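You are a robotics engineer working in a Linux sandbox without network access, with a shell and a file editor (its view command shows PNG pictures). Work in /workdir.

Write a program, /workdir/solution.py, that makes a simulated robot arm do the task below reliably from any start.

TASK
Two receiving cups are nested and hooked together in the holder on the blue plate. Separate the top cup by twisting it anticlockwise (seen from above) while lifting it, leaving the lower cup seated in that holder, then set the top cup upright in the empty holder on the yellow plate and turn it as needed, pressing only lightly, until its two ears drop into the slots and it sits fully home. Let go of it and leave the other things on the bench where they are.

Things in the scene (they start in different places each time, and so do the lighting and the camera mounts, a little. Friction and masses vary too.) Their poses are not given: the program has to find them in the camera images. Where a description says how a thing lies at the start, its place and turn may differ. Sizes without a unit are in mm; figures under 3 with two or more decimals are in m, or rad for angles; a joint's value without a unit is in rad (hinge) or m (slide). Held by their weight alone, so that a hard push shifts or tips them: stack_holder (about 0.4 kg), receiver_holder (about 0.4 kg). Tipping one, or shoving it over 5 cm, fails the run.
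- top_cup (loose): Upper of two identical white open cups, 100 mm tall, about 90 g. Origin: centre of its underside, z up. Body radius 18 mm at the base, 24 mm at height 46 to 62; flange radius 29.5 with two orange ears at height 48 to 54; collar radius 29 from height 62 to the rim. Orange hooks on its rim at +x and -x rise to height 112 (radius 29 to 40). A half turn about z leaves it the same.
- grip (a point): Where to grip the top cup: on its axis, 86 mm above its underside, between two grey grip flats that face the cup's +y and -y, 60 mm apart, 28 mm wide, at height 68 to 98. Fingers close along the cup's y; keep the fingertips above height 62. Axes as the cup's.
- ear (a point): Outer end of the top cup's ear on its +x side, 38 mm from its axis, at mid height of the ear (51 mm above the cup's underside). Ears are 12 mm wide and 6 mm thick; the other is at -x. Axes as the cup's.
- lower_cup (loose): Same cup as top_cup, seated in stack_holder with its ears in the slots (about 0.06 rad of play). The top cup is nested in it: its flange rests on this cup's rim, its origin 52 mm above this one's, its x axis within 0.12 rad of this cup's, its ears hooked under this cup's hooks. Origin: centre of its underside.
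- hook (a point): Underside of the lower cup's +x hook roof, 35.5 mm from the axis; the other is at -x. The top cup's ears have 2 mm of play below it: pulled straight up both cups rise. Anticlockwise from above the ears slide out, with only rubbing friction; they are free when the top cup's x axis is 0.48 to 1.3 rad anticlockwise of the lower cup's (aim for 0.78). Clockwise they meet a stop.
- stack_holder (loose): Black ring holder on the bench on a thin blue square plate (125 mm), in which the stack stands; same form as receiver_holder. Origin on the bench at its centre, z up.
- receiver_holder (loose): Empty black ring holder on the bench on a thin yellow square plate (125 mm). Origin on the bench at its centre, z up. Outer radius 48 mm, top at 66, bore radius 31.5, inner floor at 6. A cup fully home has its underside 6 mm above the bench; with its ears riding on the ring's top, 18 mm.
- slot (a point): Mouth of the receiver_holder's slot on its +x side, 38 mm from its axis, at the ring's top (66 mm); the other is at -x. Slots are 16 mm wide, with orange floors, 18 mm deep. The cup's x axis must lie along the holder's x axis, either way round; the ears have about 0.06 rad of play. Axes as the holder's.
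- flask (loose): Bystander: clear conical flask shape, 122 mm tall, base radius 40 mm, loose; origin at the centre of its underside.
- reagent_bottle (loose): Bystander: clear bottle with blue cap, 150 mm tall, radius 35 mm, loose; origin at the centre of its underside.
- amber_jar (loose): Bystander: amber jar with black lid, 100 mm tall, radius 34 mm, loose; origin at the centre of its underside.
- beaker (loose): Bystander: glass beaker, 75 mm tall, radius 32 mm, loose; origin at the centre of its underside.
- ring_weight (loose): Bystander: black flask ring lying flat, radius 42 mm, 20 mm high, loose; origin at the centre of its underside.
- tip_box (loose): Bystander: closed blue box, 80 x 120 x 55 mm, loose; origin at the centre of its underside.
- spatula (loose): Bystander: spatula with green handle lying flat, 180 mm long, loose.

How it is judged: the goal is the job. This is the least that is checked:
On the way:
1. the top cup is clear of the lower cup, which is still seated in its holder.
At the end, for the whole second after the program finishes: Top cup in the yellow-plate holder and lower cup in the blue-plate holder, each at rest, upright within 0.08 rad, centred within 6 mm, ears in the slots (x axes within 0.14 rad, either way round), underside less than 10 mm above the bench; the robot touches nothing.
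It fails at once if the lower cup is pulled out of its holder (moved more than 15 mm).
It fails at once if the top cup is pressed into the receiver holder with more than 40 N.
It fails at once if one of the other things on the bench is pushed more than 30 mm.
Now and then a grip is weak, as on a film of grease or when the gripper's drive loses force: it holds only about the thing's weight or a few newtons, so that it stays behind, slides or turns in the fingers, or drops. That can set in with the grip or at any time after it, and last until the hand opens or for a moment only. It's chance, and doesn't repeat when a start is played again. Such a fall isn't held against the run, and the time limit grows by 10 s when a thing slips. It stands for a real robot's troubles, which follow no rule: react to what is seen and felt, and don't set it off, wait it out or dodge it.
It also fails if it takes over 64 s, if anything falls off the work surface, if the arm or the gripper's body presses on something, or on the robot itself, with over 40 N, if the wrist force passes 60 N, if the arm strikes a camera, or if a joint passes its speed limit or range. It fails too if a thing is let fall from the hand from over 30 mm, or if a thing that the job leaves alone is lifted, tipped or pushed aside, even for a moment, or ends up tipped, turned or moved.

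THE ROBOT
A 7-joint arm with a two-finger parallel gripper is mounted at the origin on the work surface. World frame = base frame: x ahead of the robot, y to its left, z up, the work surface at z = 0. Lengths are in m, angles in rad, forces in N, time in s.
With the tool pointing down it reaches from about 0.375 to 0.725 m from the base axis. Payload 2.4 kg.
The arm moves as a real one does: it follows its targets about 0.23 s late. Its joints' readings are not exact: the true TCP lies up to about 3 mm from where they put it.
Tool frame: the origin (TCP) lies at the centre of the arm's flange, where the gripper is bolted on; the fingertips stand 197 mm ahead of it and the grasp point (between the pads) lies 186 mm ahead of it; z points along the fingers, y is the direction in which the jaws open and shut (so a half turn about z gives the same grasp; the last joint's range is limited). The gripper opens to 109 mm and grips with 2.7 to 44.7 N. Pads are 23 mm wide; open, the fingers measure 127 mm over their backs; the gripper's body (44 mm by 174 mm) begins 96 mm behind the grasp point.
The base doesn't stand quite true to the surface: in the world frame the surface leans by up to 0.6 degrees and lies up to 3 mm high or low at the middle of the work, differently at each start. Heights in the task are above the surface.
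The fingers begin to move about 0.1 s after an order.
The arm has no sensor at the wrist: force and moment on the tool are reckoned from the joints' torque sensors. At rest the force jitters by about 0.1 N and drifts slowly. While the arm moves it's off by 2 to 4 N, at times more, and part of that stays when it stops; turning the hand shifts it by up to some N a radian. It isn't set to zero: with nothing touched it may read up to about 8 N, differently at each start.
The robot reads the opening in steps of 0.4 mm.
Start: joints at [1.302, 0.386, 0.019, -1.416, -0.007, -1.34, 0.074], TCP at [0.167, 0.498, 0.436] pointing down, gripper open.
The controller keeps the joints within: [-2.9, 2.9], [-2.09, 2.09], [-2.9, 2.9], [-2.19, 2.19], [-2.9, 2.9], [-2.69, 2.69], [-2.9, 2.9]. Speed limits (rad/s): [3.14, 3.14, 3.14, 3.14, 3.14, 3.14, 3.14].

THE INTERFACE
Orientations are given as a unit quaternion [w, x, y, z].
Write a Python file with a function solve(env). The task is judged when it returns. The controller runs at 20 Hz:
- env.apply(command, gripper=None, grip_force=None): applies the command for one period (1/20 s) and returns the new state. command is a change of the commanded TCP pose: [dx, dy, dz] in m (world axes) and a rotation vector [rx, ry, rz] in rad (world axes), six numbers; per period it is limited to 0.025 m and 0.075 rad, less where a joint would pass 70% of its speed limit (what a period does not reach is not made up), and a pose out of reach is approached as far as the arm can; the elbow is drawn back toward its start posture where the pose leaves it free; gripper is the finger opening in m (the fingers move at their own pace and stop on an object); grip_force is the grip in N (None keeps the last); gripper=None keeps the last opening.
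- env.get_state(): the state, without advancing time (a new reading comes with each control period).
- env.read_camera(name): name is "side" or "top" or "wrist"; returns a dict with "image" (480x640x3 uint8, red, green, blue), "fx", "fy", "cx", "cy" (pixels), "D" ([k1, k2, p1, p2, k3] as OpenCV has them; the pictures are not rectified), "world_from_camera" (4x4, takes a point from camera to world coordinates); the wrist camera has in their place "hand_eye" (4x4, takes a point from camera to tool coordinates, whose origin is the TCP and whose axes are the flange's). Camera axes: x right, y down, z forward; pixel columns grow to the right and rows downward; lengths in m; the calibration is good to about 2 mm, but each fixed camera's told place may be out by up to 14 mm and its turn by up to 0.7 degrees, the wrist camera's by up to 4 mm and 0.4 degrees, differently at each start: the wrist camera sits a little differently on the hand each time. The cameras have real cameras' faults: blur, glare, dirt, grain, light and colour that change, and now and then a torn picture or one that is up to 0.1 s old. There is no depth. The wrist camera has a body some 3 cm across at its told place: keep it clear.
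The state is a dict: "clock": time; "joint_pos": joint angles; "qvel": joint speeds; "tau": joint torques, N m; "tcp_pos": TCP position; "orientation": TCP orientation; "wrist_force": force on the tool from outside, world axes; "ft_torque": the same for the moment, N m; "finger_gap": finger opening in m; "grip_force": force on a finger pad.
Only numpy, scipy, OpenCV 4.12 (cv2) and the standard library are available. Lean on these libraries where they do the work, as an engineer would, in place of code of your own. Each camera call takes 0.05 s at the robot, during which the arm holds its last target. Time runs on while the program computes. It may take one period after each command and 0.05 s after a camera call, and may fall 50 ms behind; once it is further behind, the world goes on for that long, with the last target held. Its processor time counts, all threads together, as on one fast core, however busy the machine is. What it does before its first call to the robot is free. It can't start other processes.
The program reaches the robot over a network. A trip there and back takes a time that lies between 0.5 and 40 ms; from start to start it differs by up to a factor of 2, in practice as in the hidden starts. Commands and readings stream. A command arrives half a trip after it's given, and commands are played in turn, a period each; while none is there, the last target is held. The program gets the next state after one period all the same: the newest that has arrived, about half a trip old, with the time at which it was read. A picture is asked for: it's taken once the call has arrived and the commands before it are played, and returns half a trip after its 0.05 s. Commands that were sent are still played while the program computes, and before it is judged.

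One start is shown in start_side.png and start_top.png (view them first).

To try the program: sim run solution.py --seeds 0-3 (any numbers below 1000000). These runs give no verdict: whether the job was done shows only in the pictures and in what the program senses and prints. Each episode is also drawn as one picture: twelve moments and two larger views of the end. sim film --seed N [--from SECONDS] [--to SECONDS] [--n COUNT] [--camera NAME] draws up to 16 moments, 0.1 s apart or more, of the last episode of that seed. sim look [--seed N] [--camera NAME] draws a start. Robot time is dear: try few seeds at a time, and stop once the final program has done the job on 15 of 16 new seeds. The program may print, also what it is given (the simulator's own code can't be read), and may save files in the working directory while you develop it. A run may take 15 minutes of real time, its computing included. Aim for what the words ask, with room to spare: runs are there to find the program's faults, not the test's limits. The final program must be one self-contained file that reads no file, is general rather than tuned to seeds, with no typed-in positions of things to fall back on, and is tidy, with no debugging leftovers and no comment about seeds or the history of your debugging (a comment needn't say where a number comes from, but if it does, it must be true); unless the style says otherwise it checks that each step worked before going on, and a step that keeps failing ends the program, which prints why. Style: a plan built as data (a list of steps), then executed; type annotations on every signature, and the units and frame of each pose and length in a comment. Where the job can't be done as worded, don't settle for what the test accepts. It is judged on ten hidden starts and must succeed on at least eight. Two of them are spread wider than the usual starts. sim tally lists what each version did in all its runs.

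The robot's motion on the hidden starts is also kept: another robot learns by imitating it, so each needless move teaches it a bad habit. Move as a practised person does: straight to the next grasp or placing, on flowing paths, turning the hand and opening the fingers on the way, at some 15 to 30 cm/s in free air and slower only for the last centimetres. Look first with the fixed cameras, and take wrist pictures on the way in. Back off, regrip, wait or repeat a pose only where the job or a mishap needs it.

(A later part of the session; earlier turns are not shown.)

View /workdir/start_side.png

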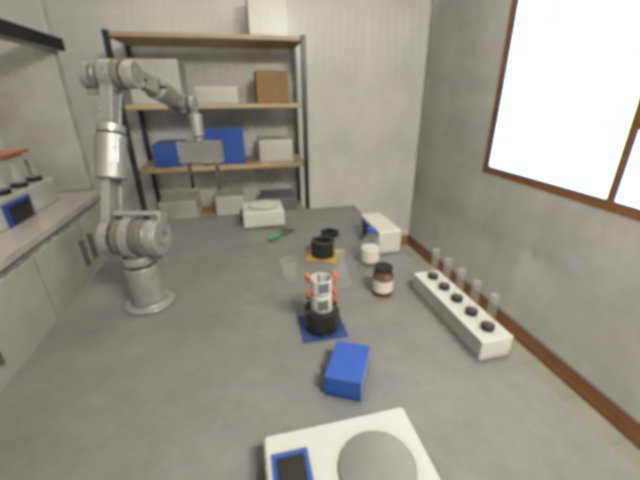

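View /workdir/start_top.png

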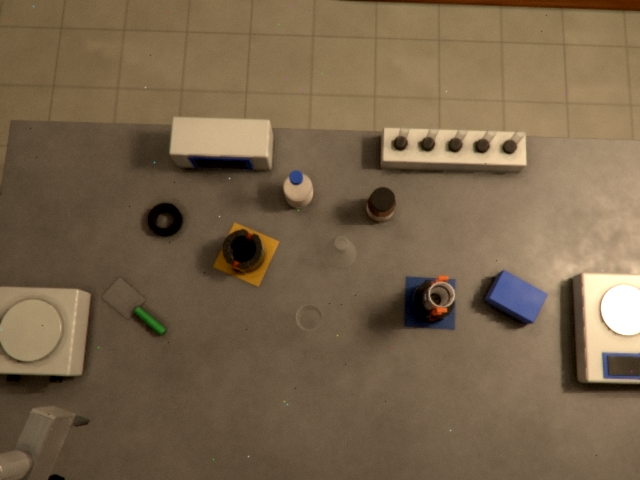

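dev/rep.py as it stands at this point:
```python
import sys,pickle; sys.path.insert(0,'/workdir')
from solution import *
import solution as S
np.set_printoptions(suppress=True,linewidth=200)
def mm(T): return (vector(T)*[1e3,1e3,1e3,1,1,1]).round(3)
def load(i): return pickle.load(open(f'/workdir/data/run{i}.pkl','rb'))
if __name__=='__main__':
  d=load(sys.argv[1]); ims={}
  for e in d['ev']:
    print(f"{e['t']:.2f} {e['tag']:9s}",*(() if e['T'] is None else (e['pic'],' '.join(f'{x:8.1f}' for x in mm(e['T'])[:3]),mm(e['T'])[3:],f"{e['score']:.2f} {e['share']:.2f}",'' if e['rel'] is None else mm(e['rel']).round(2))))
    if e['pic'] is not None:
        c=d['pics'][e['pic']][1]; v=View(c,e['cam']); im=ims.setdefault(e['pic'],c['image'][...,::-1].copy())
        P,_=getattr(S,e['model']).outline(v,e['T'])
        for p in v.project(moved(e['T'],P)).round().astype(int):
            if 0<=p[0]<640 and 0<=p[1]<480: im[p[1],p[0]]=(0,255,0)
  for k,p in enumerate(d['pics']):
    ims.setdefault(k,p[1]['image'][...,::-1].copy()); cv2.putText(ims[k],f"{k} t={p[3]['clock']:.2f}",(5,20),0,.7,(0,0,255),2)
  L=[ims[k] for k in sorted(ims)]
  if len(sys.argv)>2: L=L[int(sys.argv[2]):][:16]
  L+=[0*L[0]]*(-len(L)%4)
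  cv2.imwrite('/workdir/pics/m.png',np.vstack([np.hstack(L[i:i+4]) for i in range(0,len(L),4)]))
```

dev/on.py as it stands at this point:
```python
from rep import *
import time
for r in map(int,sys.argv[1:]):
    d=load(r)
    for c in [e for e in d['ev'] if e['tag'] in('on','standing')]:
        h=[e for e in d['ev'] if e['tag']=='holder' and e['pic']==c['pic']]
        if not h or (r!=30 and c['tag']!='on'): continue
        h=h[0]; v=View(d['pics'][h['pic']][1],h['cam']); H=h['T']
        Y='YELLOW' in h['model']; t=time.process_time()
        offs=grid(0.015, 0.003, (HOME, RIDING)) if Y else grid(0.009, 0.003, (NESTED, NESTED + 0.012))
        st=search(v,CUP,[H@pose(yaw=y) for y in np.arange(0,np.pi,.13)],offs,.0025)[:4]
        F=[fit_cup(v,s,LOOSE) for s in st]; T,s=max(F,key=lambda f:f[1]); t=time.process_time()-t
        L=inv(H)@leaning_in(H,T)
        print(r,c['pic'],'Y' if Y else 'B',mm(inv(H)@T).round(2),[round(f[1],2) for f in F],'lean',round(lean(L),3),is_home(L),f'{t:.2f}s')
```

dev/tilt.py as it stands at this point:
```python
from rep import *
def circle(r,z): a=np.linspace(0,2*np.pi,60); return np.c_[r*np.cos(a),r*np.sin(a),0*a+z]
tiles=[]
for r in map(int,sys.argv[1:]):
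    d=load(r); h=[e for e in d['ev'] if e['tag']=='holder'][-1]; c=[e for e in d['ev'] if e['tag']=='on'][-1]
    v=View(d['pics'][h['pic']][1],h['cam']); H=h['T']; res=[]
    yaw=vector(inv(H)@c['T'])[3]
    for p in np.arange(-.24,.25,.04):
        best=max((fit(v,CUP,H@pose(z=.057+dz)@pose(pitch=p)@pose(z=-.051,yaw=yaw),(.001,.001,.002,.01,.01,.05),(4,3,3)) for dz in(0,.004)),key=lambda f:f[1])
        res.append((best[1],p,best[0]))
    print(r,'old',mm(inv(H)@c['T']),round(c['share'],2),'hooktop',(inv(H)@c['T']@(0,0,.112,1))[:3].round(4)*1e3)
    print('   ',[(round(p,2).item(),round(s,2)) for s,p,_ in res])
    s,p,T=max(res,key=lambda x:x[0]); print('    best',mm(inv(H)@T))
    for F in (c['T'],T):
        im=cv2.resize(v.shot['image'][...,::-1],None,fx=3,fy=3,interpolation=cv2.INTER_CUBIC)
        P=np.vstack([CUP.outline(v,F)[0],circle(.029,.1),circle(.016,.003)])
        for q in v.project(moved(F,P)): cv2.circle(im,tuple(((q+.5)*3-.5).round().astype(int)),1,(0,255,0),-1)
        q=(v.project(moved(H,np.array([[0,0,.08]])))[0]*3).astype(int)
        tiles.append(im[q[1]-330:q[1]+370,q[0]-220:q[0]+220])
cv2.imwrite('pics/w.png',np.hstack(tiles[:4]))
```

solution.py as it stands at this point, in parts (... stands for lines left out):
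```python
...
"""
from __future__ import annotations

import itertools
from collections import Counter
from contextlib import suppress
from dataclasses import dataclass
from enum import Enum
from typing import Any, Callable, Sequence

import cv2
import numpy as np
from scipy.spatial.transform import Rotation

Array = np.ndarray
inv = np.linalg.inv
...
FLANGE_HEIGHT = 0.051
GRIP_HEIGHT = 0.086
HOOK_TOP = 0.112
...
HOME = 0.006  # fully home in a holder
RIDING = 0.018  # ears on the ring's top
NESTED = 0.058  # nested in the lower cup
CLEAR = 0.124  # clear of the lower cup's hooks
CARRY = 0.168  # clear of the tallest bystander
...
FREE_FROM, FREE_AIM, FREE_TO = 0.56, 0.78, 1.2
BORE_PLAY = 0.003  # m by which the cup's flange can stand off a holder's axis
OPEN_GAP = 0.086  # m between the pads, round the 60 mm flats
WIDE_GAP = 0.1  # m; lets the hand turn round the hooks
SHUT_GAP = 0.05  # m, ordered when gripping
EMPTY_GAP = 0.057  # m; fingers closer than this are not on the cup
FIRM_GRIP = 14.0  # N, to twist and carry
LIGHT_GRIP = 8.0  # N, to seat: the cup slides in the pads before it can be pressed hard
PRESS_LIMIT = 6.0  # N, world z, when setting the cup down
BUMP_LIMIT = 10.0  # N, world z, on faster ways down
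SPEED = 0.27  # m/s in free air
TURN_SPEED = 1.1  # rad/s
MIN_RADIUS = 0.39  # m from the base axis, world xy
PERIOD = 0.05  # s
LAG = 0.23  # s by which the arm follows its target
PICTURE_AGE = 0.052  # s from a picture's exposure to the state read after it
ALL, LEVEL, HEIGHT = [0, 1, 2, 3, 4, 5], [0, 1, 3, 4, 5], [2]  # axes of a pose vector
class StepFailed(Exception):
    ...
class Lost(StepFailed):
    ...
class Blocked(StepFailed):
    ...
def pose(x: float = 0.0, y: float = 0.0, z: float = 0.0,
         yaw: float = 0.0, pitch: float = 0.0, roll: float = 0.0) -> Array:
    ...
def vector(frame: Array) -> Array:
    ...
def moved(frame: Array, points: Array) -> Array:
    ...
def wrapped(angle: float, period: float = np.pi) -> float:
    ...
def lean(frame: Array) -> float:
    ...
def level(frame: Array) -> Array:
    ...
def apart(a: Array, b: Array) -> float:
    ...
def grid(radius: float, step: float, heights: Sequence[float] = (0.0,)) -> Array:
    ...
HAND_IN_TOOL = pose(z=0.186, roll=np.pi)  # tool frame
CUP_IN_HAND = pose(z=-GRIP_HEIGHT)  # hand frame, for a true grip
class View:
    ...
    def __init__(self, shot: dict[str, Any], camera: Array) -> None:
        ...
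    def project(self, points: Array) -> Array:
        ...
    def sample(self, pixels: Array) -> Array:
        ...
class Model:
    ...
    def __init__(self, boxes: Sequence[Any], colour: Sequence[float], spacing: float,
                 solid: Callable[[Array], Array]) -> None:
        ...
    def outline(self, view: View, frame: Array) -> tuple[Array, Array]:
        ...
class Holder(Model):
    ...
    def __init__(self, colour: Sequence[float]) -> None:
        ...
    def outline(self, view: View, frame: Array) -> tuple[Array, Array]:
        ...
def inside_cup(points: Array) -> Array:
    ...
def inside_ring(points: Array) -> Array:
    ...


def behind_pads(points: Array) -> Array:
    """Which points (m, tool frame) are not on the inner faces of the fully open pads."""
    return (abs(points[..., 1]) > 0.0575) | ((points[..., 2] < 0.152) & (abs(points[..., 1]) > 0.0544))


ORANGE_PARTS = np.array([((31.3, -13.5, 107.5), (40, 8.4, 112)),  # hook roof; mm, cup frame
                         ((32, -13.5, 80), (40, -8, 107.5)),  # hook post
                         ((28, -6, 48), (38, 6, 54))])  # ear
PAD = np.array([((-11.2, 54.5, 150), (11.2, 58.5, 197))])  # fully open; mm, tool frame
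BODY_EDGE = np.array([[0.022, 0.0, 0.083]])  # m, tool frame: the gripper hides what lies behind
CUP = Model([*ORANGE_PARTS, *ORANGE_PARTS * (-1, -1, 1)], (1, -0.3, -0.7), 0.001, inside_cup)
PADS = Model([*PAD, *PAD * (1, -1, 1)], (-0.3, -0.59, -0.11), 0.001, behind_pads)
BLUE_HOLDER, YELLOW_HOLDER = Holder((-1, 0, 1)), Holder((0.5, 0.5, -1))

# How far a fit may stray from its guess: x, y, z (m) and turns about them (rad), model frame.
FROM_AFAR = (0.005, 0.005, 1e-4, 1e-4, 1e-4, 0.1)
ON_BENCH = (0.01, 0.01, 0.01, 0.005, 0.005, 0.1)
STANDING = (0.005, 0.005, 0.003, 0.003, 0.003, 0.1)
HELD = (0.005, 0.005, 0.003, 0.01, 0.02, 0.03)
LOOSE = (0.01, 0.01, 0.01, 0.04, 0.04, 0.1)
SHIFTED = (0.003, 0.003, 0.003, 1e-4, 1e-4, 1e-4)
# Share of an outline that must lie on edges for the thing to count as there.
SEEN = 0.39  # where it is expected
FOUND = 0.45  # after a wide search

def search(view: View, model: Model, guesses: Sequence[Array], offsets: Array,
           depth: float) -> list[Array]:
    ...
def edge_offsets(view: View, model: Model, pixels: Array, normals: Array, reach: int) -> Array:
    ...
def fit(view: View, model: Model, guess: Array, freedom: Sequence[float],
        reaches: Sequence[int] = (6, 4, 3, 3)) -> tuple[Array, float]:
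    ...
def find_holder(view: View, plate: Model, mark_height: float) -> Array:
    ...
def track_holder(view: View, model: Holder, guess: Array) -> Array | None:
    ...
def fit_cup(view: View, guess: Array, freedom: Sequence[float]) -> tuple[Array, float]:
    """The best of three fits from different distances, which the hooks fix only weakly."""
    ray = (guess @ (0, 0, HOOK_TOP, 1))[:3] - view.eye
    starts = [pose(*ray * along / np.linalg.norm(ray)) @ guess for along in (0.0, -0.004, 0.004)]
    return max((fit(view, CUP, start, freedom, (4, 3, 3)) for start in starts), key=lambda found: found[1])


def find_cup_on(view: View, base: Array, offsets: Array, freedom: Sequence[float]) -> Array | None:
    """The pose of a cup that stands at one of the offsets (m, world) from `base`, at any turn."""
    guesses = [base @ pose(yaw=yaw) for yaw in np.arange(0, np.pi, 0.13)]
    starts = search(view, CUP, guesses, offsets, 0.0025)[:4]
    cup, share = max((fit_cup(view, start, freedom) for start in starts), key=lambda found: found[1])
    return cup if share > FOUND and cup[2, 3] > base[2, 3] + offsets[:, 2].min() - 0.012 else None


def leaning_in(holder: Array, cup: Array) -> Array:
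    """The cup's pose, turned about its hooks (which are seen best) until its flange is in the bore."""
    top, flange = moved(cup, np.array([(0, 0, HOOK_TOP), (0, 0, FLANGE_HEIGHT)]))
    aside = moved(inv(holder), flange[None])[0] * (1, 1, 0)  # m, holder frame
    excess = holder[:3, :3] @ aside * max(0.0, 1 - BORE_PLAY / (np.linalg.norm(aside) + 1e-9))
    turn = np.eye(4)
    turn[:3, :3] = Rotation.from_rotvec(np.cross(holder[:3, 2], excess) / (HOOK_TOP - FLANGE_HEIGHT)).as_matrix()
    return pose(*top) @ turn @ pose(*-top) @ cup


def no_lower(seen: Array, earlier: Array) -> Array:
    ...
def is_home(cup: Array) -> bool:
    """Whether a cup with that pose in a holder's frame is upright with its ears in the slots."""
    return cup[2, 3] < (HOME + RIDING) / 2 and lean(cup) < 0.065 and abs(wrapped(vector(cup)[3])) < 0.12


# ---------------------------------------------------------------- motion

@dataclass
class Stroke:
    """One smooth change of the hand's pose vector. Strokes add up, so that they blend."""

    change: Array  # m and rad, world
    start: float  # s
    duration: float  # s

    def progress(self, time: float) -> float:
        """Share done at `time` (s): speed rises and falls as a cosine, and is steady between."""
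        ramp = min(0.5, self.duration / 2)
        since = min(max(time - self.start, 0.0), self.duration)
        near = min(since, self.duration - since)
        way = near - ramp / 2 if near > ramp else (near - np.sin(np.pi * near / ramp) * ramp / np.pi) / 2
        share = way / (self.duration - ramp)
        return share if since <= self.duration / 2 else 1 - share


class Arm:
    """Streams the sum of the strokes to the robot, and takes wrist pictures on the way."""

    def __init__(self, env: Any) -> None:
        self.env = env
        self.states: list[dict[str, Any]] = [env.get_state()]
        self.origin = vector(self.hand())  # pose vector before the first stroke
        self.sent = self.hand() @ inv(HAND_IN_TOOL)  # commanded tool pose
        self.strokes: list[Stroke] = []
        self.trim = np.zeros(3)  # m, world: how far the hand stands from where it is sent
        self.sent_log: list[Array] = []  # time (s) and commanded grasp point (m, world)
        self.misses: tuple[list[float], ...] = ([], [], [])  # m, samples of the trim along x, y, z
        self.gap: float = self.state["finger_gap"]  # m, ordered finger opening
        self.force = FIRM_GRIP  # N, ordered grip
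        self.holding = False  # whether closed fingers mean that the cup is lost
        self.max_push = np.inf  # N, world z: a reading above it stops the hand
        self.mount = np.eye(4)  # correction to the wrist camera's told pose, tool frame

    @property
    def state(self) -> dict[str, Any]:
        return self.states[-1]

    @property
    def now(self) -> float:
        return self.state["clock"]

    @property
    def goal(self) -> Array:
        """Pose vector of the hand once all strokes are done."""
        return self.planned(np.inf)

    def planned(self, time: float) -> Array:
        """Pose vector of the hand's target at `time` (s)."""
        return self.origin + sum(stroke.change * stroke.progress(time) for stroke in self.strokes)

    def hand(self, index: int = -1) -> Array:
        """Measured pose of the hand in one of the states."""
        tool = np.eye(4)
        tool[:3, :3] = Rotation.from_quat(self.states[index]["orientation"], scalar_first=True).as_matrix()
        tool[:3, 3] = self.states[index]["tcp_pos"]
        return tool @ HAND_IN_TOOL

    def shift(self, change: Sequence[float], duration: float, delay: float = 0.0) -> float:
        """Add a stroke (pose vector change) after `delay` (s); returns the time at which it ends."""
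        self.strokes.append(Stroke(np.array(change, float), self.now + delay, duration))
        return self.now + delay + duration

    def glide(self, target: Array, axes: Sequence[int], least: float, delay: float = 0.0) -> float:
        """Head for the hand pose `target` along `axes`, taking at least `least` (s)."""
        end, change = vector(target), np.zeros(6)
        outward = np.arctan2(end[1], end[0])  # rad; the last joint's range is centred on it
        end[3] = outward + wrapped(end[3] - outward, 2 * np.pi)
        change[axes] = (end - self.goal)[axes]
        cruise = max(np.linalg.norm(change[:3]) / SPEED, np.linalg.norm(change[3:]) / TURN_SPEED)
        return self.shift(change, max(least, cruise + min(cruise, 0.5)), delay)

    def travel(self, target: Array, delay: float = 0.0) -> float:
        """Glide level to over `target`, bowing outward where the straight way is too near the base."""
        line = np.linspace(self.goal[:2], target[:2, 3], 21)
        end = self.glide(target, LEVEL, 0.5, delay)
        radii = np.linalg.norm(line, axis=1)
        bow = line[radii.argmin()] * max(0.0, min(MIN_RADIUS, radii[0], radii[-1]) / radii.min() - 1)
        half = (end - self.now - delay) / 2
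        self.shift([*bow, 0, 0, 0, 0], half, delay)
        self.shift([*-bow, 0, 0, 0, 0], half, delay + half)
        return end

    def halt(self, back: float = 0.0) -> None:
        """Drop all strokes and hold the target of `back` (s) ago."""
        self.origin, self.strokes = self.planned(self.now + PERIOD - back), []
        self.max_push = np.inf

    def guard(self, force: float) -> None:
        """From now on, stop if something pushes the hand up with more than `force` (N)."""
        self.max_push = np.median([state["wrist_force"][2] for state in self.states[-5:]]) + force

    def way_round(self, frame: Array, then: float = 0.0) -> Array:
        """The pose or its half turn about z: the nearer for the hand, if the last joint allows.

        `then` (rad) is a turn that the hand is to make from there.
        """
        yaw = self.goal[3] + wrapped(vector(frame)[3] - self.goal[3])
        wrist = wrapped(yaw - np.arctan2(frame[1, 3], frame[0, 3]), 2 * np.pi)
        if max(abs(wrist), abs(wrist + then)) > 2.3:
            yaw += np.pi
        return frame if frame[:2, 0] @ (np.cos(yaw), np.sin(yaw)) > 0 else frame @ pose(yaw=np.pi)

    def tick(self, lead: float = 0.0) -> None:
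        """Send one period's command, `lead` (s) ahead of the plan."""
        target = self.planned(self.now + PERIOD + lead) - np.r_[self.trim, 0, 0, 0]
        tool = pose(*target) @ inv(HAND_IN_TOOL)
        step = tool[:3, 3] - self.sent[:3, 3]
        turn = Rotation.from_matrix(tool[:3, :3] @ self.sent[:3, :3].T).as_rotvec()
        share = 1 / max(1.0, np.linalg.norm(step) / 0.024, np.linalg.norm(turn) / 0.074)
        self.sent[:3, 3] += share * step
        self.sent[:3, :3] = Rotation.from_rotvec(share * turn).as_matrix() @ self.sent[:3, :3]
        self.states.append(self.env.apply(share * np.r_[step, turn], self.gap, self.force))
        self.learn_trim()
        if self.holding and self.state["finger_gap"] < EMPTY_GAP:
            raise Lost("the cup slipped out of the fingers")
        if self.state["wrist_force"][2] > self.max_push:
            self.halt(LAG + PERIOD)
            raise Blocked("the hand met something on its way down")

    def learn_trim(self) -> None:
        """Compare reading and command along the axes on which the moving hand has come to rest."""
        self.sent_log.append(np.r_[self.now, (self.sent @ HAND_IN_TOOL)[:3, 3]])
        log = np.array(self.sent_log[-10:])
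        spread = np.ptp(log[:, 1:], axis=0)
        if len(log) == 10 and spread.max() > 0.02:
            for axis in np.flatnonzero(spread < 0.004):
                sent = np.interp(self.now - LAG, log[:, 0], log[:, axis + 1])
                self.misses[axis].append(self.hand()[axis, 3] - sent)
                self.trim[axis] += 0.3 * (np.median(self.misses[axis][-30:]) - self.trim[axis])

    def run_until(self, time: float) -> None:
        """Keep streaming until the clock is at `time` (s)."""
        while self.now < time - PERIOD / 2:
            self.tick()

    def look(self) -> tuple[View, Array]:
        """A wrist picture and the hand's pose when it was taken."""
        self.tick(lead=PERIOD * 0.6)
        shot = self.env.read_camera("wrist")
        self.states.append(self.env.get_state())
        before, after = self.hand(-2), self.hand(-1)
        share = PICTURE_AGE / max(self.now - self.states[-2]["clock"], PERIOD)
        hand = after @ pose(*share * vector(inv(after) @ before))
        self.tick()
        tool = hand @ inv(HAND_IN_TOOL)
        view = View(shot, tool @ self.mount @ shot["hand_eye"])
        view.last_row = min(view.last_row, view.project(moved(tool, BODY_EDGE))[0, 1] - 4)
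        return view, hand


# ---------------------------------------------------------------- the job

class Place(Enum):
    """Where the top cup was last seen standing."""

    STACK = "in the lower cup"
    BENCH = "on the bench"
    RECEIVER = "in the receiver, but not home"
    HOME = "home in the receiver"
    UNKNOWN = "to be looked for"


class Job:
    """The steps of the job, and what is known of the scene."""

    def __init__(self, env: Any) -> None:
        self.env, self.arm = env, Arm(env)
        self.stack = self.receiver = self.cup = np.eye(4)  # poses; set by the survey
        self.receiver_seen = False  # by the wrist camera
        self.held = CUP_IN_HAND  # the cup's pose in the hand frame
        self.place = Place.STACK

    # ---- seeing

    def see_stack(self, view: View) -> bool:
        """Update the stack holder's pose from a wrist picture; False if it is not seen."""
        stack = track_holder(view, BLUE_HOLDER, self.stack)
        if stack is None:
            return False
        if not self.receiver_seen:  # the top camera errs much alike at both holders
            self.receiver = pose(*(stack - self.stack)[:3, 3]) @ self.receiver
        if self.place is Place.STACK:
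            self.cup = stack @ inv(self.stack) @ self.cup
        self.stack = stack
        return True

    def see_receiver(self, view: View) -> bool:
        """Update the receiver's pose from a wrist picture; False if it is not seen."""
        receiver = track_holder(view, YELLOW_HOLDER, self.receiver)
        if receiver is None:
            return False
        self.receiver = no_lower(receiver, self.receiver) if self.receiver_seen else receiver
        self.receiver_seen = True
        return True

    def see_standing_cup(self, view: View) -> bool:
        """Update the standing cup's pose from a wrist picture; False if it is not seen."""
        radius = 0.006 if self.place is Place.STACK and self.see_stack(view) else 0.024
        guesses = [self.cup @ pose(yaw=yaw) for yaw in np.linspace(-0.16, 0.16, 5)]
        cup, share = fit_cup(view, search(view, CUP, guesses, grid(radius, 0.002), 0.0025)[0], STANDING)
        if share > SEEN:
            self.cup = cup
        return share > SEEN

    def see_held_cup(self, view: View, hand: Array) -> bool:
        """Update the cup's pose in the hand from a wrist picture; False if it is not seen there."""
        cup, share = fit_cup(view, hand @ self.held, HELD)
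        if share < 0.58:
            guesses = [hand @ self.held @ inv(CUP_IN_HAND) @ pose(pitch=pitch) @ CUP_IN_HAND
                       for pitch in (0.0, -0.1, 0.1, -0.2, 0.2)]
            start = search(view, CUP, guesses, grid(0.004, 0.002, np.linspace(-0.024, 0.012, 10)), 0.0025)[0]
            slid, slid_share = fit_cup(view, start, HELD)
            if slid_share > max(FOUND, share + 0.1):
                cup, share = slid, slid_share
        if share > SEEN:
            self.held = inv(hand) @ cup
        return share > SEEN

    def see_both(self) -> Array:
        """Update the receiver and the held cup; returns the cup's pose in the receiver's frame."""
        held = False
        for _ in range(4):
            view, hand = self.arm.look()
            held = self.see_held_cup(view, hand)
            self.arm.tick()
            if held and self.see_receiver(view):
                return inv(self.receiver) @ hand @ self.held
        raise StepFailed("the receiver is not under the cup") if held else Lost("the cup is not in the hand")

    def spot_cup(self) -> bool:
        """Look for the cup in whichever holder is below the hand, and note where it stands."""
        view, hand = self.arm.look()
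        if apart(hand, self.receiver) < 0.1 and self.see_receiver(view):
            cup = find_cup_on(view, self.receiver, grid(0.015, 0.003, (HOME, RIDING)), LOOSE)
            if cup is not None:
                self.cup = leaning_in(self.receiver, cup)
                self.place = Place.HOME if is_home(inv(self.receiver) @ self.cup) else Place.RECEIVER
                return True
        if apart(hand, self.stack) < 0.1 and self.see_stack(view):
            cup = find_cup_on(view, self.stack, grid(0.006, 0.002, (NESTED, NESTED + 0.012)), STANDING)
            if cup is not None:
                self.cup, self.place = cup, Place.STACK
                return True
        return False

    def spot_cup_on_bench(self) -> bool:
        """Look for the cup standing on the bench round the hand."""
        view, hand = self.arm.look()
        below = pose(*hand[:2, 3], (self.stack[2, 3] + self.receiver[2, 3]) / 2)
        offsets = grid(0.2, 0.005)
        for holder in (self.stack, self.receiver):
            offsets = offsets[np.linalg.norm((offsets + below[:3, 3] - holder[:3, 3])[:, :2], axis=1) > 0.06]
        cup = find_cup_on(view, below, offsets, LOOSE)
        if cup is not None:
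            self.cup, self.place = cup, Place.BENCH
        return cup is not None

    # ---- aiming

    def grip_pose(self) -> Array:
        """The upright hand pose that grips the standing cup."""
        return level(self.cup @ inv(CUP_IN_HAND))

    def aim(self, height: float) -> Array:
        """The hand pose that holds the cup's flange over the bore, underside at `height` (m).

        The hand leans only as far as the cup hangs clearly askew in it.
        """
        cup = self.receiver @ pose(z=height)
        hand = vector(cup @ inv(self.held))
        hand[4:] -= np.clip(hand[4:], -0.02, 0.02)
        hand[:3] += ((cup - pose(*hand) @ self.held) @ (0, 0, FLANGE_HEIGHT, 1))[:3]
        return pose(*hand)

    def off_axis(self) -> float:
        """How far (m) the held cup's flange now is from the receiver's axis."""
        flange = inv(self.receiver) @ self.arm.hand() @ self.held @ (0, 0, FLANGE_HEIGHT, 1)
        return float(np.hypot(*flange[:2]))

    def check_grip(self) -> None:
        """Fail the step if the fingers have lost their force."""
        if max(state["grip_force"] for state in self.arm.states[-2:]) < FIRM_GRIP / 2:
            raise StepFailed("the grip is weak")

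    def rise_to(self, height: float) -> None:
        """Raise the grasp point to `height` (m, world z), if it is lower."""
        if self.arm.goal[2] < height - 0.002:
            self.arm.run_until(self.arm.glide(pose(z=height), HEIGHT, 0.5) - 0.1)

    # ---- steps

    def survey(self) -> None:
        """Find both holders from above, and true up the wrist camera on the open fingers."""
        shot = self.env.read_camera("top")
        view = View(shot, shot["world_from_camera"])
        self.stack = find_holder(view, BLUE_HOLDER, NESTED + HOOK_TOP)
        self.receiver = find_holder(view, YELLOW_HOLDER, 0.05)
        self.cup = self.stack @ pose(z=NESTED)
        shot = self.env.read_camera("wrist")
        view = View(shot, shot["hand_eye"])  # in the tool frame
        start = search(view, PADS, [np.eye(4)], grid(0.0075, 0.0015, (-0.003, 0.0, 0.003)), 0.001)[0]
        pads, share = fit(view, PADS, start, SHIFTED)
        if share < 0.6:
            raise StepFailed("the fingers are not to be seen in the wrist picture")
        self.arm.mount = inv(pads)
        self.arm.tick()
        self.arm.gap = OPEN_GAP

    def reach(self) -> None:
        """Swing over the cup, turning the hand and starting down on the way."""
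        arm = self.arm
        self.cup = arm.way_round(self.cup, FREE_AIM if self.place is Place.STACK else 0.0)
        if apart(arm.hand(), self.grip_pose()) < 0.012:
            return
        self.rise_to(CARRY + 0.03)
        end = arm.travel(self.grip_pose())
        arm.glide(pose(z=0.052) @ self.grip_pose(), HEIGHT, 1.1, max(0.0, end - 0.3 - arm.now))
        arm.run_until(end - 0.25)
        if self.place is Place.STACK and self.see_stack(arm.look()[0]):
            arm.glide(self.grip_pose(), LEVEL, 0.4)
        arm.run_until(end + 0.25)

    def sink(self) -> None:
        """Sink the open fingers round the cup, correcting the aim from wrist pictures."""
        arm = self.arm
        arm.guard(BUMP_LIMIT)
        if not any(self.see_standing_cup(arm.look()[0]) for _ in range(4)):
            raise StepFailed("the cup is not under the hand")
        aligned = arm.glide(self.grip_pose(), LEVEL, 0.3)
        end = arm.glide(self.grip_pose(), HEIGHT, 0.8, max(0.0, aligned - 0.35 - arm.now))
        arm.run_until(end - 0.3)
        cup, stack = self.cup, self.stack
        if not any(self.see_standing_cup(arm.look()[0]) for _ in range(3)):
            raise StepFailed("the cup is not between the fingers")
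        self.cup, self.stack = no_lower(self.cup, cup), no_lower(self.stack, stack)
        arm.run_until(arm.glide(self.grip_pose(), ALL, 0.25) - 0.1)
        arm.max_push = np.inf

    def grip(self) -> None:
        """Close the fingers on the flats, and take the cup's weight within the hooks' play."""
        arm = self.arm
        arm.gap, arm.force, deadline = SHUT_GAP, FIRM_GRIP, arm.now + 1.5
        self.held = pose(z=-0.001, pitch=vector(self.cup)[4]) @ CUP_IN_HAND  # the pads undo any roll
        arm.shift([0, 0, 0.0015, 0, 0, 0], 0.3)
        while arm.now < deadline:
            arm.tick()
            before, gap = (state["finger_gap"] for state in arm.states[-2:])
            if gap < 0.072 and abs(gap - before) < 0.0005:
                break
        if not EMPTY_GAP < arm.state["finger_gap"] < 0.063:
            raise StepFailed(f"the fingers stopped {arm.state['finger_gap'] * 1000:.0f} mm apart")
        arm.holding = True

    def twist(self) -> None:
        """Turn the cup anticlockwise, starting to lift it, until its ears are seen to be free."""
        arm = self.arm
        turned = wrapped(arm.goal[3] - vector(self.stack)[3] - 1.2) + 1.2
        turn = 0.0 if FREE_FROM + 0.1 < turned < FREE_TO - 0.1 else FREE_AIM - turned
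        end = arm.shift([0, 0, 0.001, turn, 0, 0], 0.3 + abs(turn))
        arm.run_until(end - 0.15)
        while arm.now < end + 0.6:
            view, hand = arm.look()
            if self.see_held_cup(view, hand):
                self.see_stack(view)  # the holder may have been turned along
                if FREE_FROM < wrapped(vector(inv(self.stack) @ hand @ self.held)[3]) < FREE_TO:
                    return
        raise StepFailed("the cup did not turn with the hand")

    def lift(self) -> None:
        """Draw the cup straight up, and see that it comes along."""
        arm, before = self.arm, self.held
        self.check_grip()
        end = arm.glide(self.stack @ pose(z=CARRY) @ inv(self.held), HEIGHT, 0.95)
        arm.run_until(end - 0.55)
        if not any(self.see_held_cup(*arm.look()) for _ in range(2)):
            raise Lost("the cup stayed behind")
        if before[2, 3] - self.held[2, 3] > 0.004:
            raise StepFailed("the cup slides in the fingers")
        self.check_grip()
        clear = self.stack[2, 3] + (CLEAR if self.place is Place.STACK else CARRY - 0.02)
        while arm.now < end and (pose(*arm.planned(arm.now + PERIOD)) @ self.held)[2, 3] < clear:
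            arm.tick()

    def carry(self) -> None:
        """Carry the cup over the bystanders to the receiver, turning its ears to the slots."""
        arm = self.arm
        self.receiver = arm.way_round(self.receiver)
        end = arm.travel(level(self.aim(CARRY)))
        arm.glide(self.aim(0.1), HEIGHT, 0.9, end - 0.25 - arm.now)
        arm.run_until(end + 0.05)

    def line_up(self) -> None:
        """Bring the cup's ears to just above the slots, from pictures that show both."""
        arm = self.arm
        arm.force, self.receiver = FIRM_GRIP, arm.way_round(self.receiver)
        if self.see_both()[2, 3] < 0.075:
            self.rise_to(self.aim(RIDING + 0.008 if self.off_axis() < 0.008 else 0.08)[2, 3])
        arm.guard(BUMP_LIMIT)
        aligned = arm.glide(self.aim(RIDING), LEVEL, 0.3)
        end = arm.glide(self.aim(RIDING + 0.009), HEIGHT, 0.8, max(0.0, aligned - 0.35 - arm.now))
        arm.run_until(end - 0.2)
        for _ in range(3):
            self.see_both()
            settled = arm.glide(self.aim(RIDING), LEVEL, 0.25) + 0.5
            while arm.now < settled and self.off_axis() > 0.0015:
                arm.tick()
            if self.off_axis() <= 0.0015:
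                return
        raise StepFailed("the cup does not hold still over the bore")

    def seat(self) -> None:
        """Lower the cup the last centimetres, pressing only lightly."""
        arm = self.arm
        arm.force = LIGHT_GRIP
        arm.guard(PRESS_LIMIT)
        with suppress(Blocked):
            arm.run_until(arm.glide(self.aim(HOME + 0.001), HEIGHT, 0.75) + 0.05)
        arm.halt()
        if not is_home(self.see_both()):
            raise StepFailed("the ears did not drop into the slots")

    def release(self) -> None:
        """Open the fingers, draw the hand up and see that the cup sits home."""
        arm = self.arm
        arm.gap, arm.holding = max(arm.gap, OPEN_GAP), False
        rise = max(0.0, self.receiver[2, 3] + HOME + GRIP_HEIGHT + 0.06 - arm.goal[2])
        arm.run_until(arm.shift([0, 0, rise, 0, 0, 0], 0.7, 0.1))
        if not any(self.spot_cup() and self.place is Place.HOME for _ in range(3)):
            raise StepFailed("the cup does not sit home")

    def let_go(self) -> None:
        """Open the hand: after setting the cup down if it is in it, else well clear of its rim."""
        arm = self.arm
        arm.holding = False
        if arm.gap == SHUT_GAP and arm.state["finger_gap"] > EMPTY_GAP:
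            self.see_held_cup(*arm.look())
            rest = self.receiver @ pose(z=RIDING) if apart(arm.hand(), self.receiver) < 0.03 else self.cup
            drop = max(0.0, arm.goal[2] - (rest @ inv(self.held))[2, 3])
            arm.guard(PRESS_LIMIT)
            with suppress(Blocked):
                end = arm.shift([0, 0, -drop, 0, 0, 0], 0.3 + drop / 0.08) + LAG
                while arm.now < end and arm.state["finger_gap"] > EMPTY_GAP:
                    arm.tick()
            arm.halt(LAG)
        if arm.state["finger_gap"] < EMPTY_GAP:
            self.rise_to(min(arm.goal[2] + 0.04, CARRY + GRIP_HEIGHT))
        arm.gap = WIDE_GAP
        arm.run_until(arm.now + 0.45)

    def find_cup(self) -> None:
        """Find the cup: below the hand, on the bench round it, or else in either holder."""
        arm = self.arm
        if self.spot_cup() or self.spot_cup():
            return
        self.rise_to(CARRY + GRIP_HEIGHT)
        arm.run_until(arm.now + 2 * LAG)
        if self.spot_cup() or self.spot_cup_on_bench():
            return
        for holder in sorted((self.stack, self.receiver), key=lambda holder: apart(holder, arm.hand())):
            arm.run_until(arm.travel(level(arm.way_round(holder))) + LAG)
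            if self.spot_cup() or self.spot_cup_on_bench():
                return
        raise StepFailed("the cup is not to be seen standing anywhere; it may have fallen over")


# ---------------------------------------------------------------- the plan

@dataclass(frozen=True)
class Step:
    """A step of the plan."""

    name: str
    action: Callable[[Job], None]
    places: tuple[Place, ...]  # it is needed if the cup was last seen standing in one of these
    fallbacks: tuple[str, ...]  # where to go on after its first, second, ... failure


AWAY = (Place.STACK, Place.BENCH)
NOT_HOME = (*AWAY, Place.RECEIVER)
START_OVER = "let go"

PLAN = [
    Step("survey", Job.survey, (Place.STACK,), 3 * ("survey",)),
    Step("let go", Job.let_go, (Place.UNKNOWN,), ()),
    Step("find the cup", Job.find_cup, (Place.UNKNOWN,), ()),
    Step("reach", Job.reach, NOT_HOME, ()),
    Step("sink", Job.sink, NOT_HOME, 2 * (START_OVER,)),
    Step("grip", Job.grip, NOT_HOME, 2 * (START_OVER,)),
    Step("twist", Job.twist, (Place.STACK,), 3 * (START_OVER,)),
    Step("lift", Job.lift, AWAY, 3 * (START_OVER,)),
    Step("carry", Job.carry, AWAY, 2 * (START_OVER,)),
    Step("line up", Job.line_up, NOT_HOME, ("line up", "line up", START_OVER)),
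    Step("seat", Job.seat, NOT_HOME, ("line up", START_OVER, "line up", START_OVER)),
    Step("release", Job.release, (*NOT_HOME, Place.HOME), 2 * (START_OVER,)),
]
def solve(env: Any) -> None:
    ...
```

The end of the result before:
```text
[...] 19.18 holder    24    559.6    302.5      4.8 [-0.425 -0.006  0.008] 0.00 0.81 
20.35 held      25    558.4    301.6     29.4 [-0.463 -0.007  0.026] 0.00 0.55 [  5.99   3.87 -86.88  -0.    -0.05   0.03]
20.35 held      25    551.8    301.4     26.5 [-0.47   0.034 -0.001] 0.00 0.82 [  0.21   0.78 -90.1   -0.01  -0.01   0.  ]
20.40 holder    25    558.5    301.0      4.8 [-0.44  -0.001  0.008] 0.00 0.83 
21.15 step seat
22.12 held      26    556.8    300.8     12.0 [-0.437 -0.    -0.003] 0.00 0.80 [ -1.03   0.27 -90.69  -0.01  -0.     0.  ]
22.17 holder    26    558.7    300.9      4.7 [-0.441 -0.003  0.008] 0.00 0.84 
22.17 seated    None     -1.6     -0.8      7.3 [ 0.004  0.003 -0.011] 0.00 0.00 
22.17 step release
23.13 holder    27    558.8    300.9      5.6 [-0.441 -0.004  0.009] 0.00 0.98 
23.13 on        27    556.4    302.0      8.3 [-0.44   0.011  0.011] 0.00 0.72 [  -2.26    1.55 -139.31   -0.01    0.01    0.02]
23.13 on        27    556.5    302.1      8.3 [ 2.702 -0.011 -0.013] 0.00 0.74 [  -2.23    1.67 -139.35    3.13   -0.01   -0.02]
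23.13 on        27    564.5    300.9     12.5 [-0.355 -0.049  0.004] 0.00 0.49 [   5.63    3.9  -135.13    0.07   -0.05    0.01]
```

```bash
cd /workdir && cat > dev/res.py <<'E'
from rep import *
from collections import defaultdict
fr=(.005,.005,.003,1e-4,.02,.03); G=defaultdict(list); SH=[]
for i in [*range(18,25),32,33,34,37]:
    d=load(i); held=pose(z=-.001)@CUP_IN_HAND
    pads=[e for e in d['ev'] if e['tag']=='pads'][0]['T']; seen=set()
    E=[e for e in d['ev'] if e['tag']=='held']
    if i==32: E=E[-5:]
    for e in E:
        if e['pic'] in seen or len(seen)>=5: continue
        seen.add(e['pic']); c=d['pics'][e['pic']][1]; tool=e['cam']@inv(inv(pads)@c['hand_eye']); Hd=tool@HAND_IN_TOOL
        v=View(c,e['cam']); v.last_row=min(475,v.project(moved(tool,BODY_EDGE))[0,1]-4)
        T,s=fit_cup(v,Hd@held,fr); held=inv(Hd)@T; SH.append(s)
        P,O=CUP.outline(v,T); px=v.project(moved(T,P)); n=v.project(moved(T,P+1e-4*O))-px; k=np.linalg.norm(n,axis=1); n/=k[:,None]
        off=edge_offsets(v,CUP,px,n,4)
        for p,o,f,kk in zip(P,O,off,k):
            box=[b for b,(lo,hi) in enumerate(CUP.corners) if (p>=lo-1e-6).all() and (p<=hi+1e-6).all()][0]
            lo,hi=CUP.corners[box]; key=(box,''.join('-' if abs(p[a]-lo[a])<1e-6 else '+' if abs(p[a]-hi[a])<1e-6 else '.' for a in range(3)))
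            G[key].append((f,f*.1/kk))
        if i==37 and len(seen)==5:
            im=cv2.resize(c['image'][...,::-1],None,fx=5,fy=5,interpolation=cv2.INTER_CUBIC)
            for q in px: cv2.circle(im,tuple(((q+.5)*5-.5).round().astype(int)),1,(0,255,0),-1)
            cv2.imwrite('pics/w.png',np.hstack([im[950:1400,1200:1750],im[1850:2300,1200:1750]]))
for k in sorted(G):
    a=np.array(G[k]); print(k,len(a)//55,'found %.2f'%np.isfinite(a[:,0]).mean(),'px %.2f mm %.2f iqr %.2f'%(*np.nanmedian(a,0),np.ptp(np.nanpercentile(a[:,0],[25,75]))))
print(np.mean(SH),min(SH))
E
python3 dev/res.py 2>/dev/null
```

View /workdir/pics/w.png

```text
(0, '++.') 1 found 0.96 px -0.58 mm -0.19 iqr 1.18
(0, '+-.') 1 found 0.78 px 0.20 mm 0.07 iqr 0.99
(0, '+.-') 14 found 0.90 px -0.10 mm -0.03 iqr 0.56
(0, '-.+') 21 found 0.89 px -0.11 mm -0.04 iqr 1.66
(0, '.++') 8 found 0.85 px -1.15 mm -0.38 iqr 1.20
(0, '.-+') 7 found 0.93 px -0.18 mm -0.06 iqr 0.57
(0, '.--') 7 found 0.91 px 0.11 mm 0.04 iqr 0.48
(1, '++.') 4 found 0.49 px 0.11 mm 0.04 iqr 0.86
(1, '+-.') 6 found 0.65 px 0.08 mm 0.03 iqr 0.67
(1, '+.-') 5 found 0.83 px -0.40 mm -0.16 iqr 0.72
(1, '.+-') 0 found 0.92 px 0.85 mm 0.33 iqr 1.50
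(2, '++.') 1 found 0.86 px 0.23 mm 0.10 iqr 0.89
(2, '+.-') 11 found 0.87 px 0.13 mm 0.06 iqr 0.32
(2, '.++') 8 found 0.86 px 0.44 mm 0.20 iqr 1.22
(2, '.--') 8 found 0.85 px -0.96 mm -0.44 iqr 1.85
(3, '++.') 2 found 0.95 px -0.42 mm -0.16 iqr 0.60
(3, '+-.') 0 found 1.00 px -0.02 mm -0.01 iqr 0.23
(3, '+.-') 14 found 0.95 px -0.05 mm -0.02 iqr 0.46
(3, '--.') 2 found 0.78 px 0.01 mm 0.01 iqr 0.95
(3, '-.+') 20 found 0.61 px 0.03 mm 0.01 iqr 0.46
(3, '.++') 6 found 0.89 px -0.50 mm -0.19 iqr 0.92
(3, '.+-') 6 found 0.92 px 1.01 mm 0.38 iqr 1.33
(3, '.-+') 1 found 0.97 px 0.23 mm 0.09 iqr 0.94
(3, '.--') 5 found 0.94 px 0.03 mm 0.01 iqr 0.84
(4, '++.') 10 found 0.91 px -0.26 mm -0.10 iqr 1.03
(4, '--.') 8 found 0.79 px -0.82 mm -0.35 iqr 1.09
0.6820320863381193 0.4319526627218935
```

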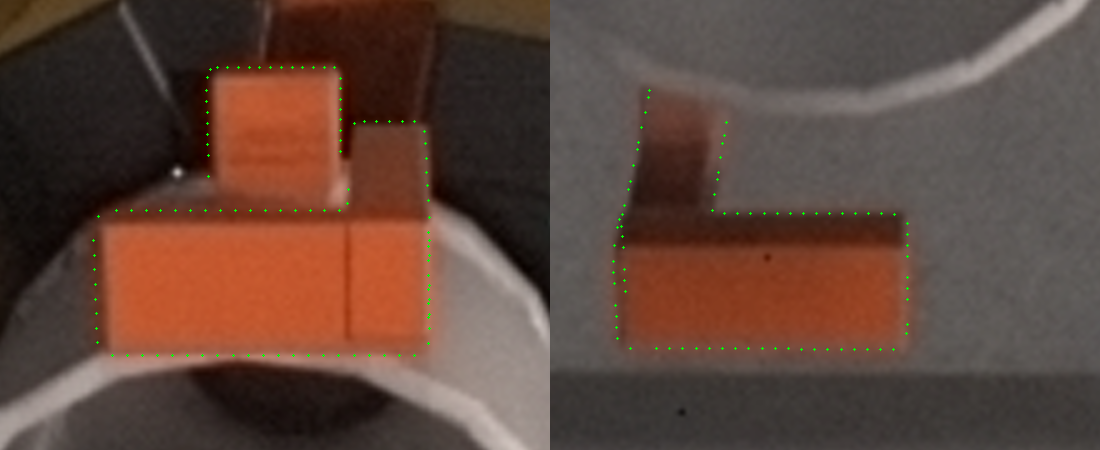

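```bash
cd /workdir && python3 - <<'E'
s=open('solution.py').read()
def rep(a,b,n=1):
    global s
    assert s.count(a)==n,(a,s.count(a)); s=s.replace(a,b)
rep("(40, 8.4, 112)","(40, 8.1, 112)"); rep("(40, -8, 107.5)","(40, -8.3, 107.5)")
rep("HELD = (0.005, 0.005, 0.003, 0.01, 0.02, 0.03)","HELD = (0.005, 0.005, 0.003, 1e-4, 0.02, 0.03)  # the pads allow no roll")
a=s.index("def find_cup_on"); b=s.index("def leaning_in")
s=s[:a]+'''def best_cup(view: View, starts: Sequence[Array], freedom: Sequence[float]) -> tuple[Array, float]:
    """The best of the fits from the first few starts."""
    return max((fit_cup(view, start, freedom) for start in starts[:4]), key=lambda found: found[1])


def find_cup_on(view: View, base: Array, offsets: Array, freedom: Sequence[float],
                settle: Callable[[Array], Array] = np.copy) -> Array | None:
    """The pose of a cup that stands at one of the offsets (m, world) from `base`, at any turn.

    `settle` turns a pose into the nearest that the place allows.
    """
    guesses = [base @ pose(yaw=yaw) for yaw in np.arange(0, np.pi, 0.13)]
    cup, share = best_cup(view, [*map(settle, search(view, CUP, guesses, offsets, 0.0025))], freedom)
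    return settle(cup) if share > FOUND and cup[2, 3] > base[2, 3] + offsets[:, 2].min() - 0.012 else None


'''+s[b:]
rep('''            cup = find_cup_on(view, self.receiver, grid(0.015, 0.003, (HOME, RIDING)), LOOSE)
            if cup is not None:
                self.cup = leaning_in(self.receiver, cup)
                self.place = Place.HOME if is_home(inv(self.receiver) @ self.cup) else Place.RECEIVER
''','''            offsets = grid(0.021, 0.003, (HOME, RIDING))
            cup = find_cup_on(view, self.receiver, offsets, LOOSE, partial(leaning_in, self.receiver))
            if cup is not None:
                self.cup, self.place = cup, Place.HOME if is_home(inv(self.receiver) @ cup) else Place.RECEIVER
''')
rep("from enum import Enum\n","from enum import Enum\nfrom functools import partial\n")
a=s.index("        if share < 0.58:"); b=s.index("            if slid_share >")
s=s[:a]+'''        if share < 0.55:  # it may have slid or swung between the pads
            guesses = [hand @ pose(pitch=pitch) @ CUP_IN_HAND for pitch in np.linspace(-0.24, 0.24, 7)]
            slides = np.mgrid[-12:13:2, 0:1, -24:13:3].reshape(3, -1).T / 1000  # m, hand frame
            slid, slid_share = best_cup(view, search(view, CUP, guesses, slides @ hand[:3, :3].T, 0.0025)[:2], HELD)
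'''+s[b:]
rep('''arm.state["finger_gap"] < 0.063:''','''arm.state["finger_gap"] < 0.068:''')
rep('''    def line_up(self)''','''    def back_off(self) -> None:
        """Draw a cup that sits askew in the receiver up until it hangs straight in the fingers."""
        arm = self.arm
        arm.force = FIRM_GRIP
        arm.run_until(arm.shift([0, 0, 0.035, 0, 0, 0], 0.6) + LAG)
        if not any(self.see_held_cup(*arm.look()) for _ in range(2)):
            raise Lost("the cup stayed behind")

    def line_up(self)''')
rep("        arm.force, self.receiver = FIRM_GRIP, arm.way_round(self.receiver)\n","        self.receiver = arm.way_round(self.receiver)\n")
rep('''        arm.force = LIGHT_GRIP
''','''        arm.force, self.place = LIGHT_GRIP, Place.RECEIVER
''')
rep('''    Step("line up", Job''','''    Step("back off", Job.back_off, (Place.RECEIVER,), 3 * (START_OVER,)),
    Step("line up", Job''')
rep('''("line up", START_OVER, "line up", START_OVER)),''','''("back off", "back off", START_OVER, "back off")),''')
open('solution.py','w').write(s)
E
python3 dev/res.py 2>/dev/null | tail -1
cat > dev/on.py <<'E'
from rep import *
import time
for r in map(int,sys.argv[1:]):
    d=load(r); done=set()
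    for c in [e for e in d['ev'] if e['tag']=='on']:
        h=[e for e in d['ev'] if e['tag']=='holder' and e['pic']==c['pic'] and 'YELLOW' in e['model']]
        if not h or c['pic'] in done: continue
        done.add(c['pic']); h=h[0]; v=View(d['pics'][h['pic']][1],h['cam']); H=h['T']; t=time.process_time()
        v.last_row=min(475,v.project(moved(h['cam']@inv(v.shot['hand_eye']),BODY_EDGE))[0,1]-4)
        st=[leaning_in(H,x) for x in search(v,CUP,[H@pose(yaw=y) for y in np.arange(0,np.pi,.13)],grid(0.021, 0.003, (HOME, RIDING)),.0025)[:4]]
        F=[fit_cup(v,s,LOOSE) for s in st]; T,s=max(F,key=lambda f:f[1]); t=time.process_time()-t
        L=inv(H)@leaning_in(H,T)
        print(r,c['pic'],mm(inv(H)@T).round(2),[round(f[1],2) for f in F],'lean',round(lean(L),3),is_home(L),f'{t:.2f}s')
E
python3 dev/on.py 37 36 35 34 33 32 31 30 29 28 27 26 25 24
```

```text
0.6844395274753137 0.41379310344827586
37 14 [ 0.6  -4.01  6.43  3.06  0.06  0.11] [0.38, 0.09, 0.35, 0.25] lean 0.122 False 0.55s
37 15 [  4.41 -10.16   7.06   3.14   0.12   0.19] [0.07, 0.59, 0.37, 0.71] lean 0.229 False 0.51s
37 16 [ 6.81 -8.47  6.24 -0.01 -0.13 -0.17] [0.6, 0.65, 0.55, 0.19] lean 0.215 False 0.45s
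37 20 [ 3.49 -7.18  6.72 -0.02 -0.1  -0.16] [0.1, 0.44, 0.51, 0.45] lean 0.187 False 0.34s
37 24 [ 6.85 -6.2   8.1  -0.03 -0.14 -0.13] [0.57, 0.59, 0.46, 0.22] lean 0.188 False 0.45s
36 9 [-1.62  7.35  7.69  0.    0.04  0.14] [0.57, 0.56, 0.42, 0.25] lean 0.141 False 0.50s
36 17 [-1.26  2.56  9.41  0.01  0.05  0.08] [0.65, 0.56, 0.44, 0.29] lean 0.098 False 0.51s
36 27 [-2.48 -0.27  2.83  0.    0.01  0.  ] [0.71, 0.69, 0.38, 0.49] lean 0.014 True 0.38s
35 20 [ 4.31 -1.22 12.5  -0.02 -0.02 -0.01] [0.58, 0.57, 0.46, 0.57] lean 0.023 False 0.52s
34 10 [ 3.03 -1.08 10.56 -0.03 -0.02 -0.01] [0.61, 0.61, 0.44, 0.43] lean 0.021 True 0.52s
33 13 [ 8.21  1.56 10.69  0.01 -0.06  0.02] [0.67, 0.7, 0.67, 0.51] lean 0.04 True 0.46s
32 17 [-0.04  0.25  4.35  3.14  0.02 -0.01] [0.84, 0.82, 0.79, 0.71] lean 0.021 True 0.28s
31 16 [ 0.62 -0.4   4.56 -0.   -0.01  0.  ] [0.79, 0.78, 0.48, 0.41] lean 0.013 True 0.40s
30 26 [ 2.7   0.16  4.52  0.   -0.13 -0.03] [0.66, 0.47, 0.47, 0.26] lean 0.15 False 0.43s
30 27 [ 3.08 -0.25  5.6  -0.   -0.13 -0.03] [0.61, 0.46, 0.24, 0.36] lean 0.147 False 0.43s
30 28 [ 4.57 -2.33  5.32 -3.13  0.12  0.04] [0.52, 0.53, 0.22, 0.25] lean 0.132 False 0.39s
30 29 [ 1.32 -3.6   2.89 -3.13  0.1   0.06] [0.52, 0.55, 0.27, 0.38] lean 0.128 False 0.40s
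29 9 [-5.72  0.8   2.34 -3.12 -0.03  0.  ] [0.73, 0.75, 0.54, 0.6] lean 0.008 True 0.41s
29 10 [-6.01  0.65  2.37  0.02  0.03 -0.  ] [0.77, 0.79, 0.56, 0.25] lean 0.01 True 0.42s
28 11 [-14.34   0.    13.59   2.87  -0.34   0.01] [0.22, 0.21, 0.31, 0.36] lean 0.355 False 0.51s
27 10 [ 0.78  9.24  9.    3.13  0.01 -0.21] [0.74, 0.73, 0.44, 0.51] lean 0.209 False 0.52s
27 14 [-1.18 -0.69  5.23  3.14 -0.    0.  ] [0.77, 0.76, 0.36, 0.31] lean 0.005 True 0.51s
27 15 [ 0.63  0.4   4.72 -0.01 -0.01  0.01] [0.8, 0.79, 0.44, 0.59] lean 0.016 True 0.48s
26 19 [-0.5  -0.76  4.46  3.14  0.    0.01] [0.82, 0.8, 0.63, 0.8] lean 0.007 True 0.28s
25 16 [ 0.84  2.71  3.72 -3.14  0.03 -0.01] [0.8, 0.82, 0.76, 0.64] lean 0.031 True 0.37s
24 10 [ 0.53  0.76  4.83 -3.14  0.02 -0.01] [0.79, 0.79, 0.68, 0.53] lean 0.017 True 0.44s
```

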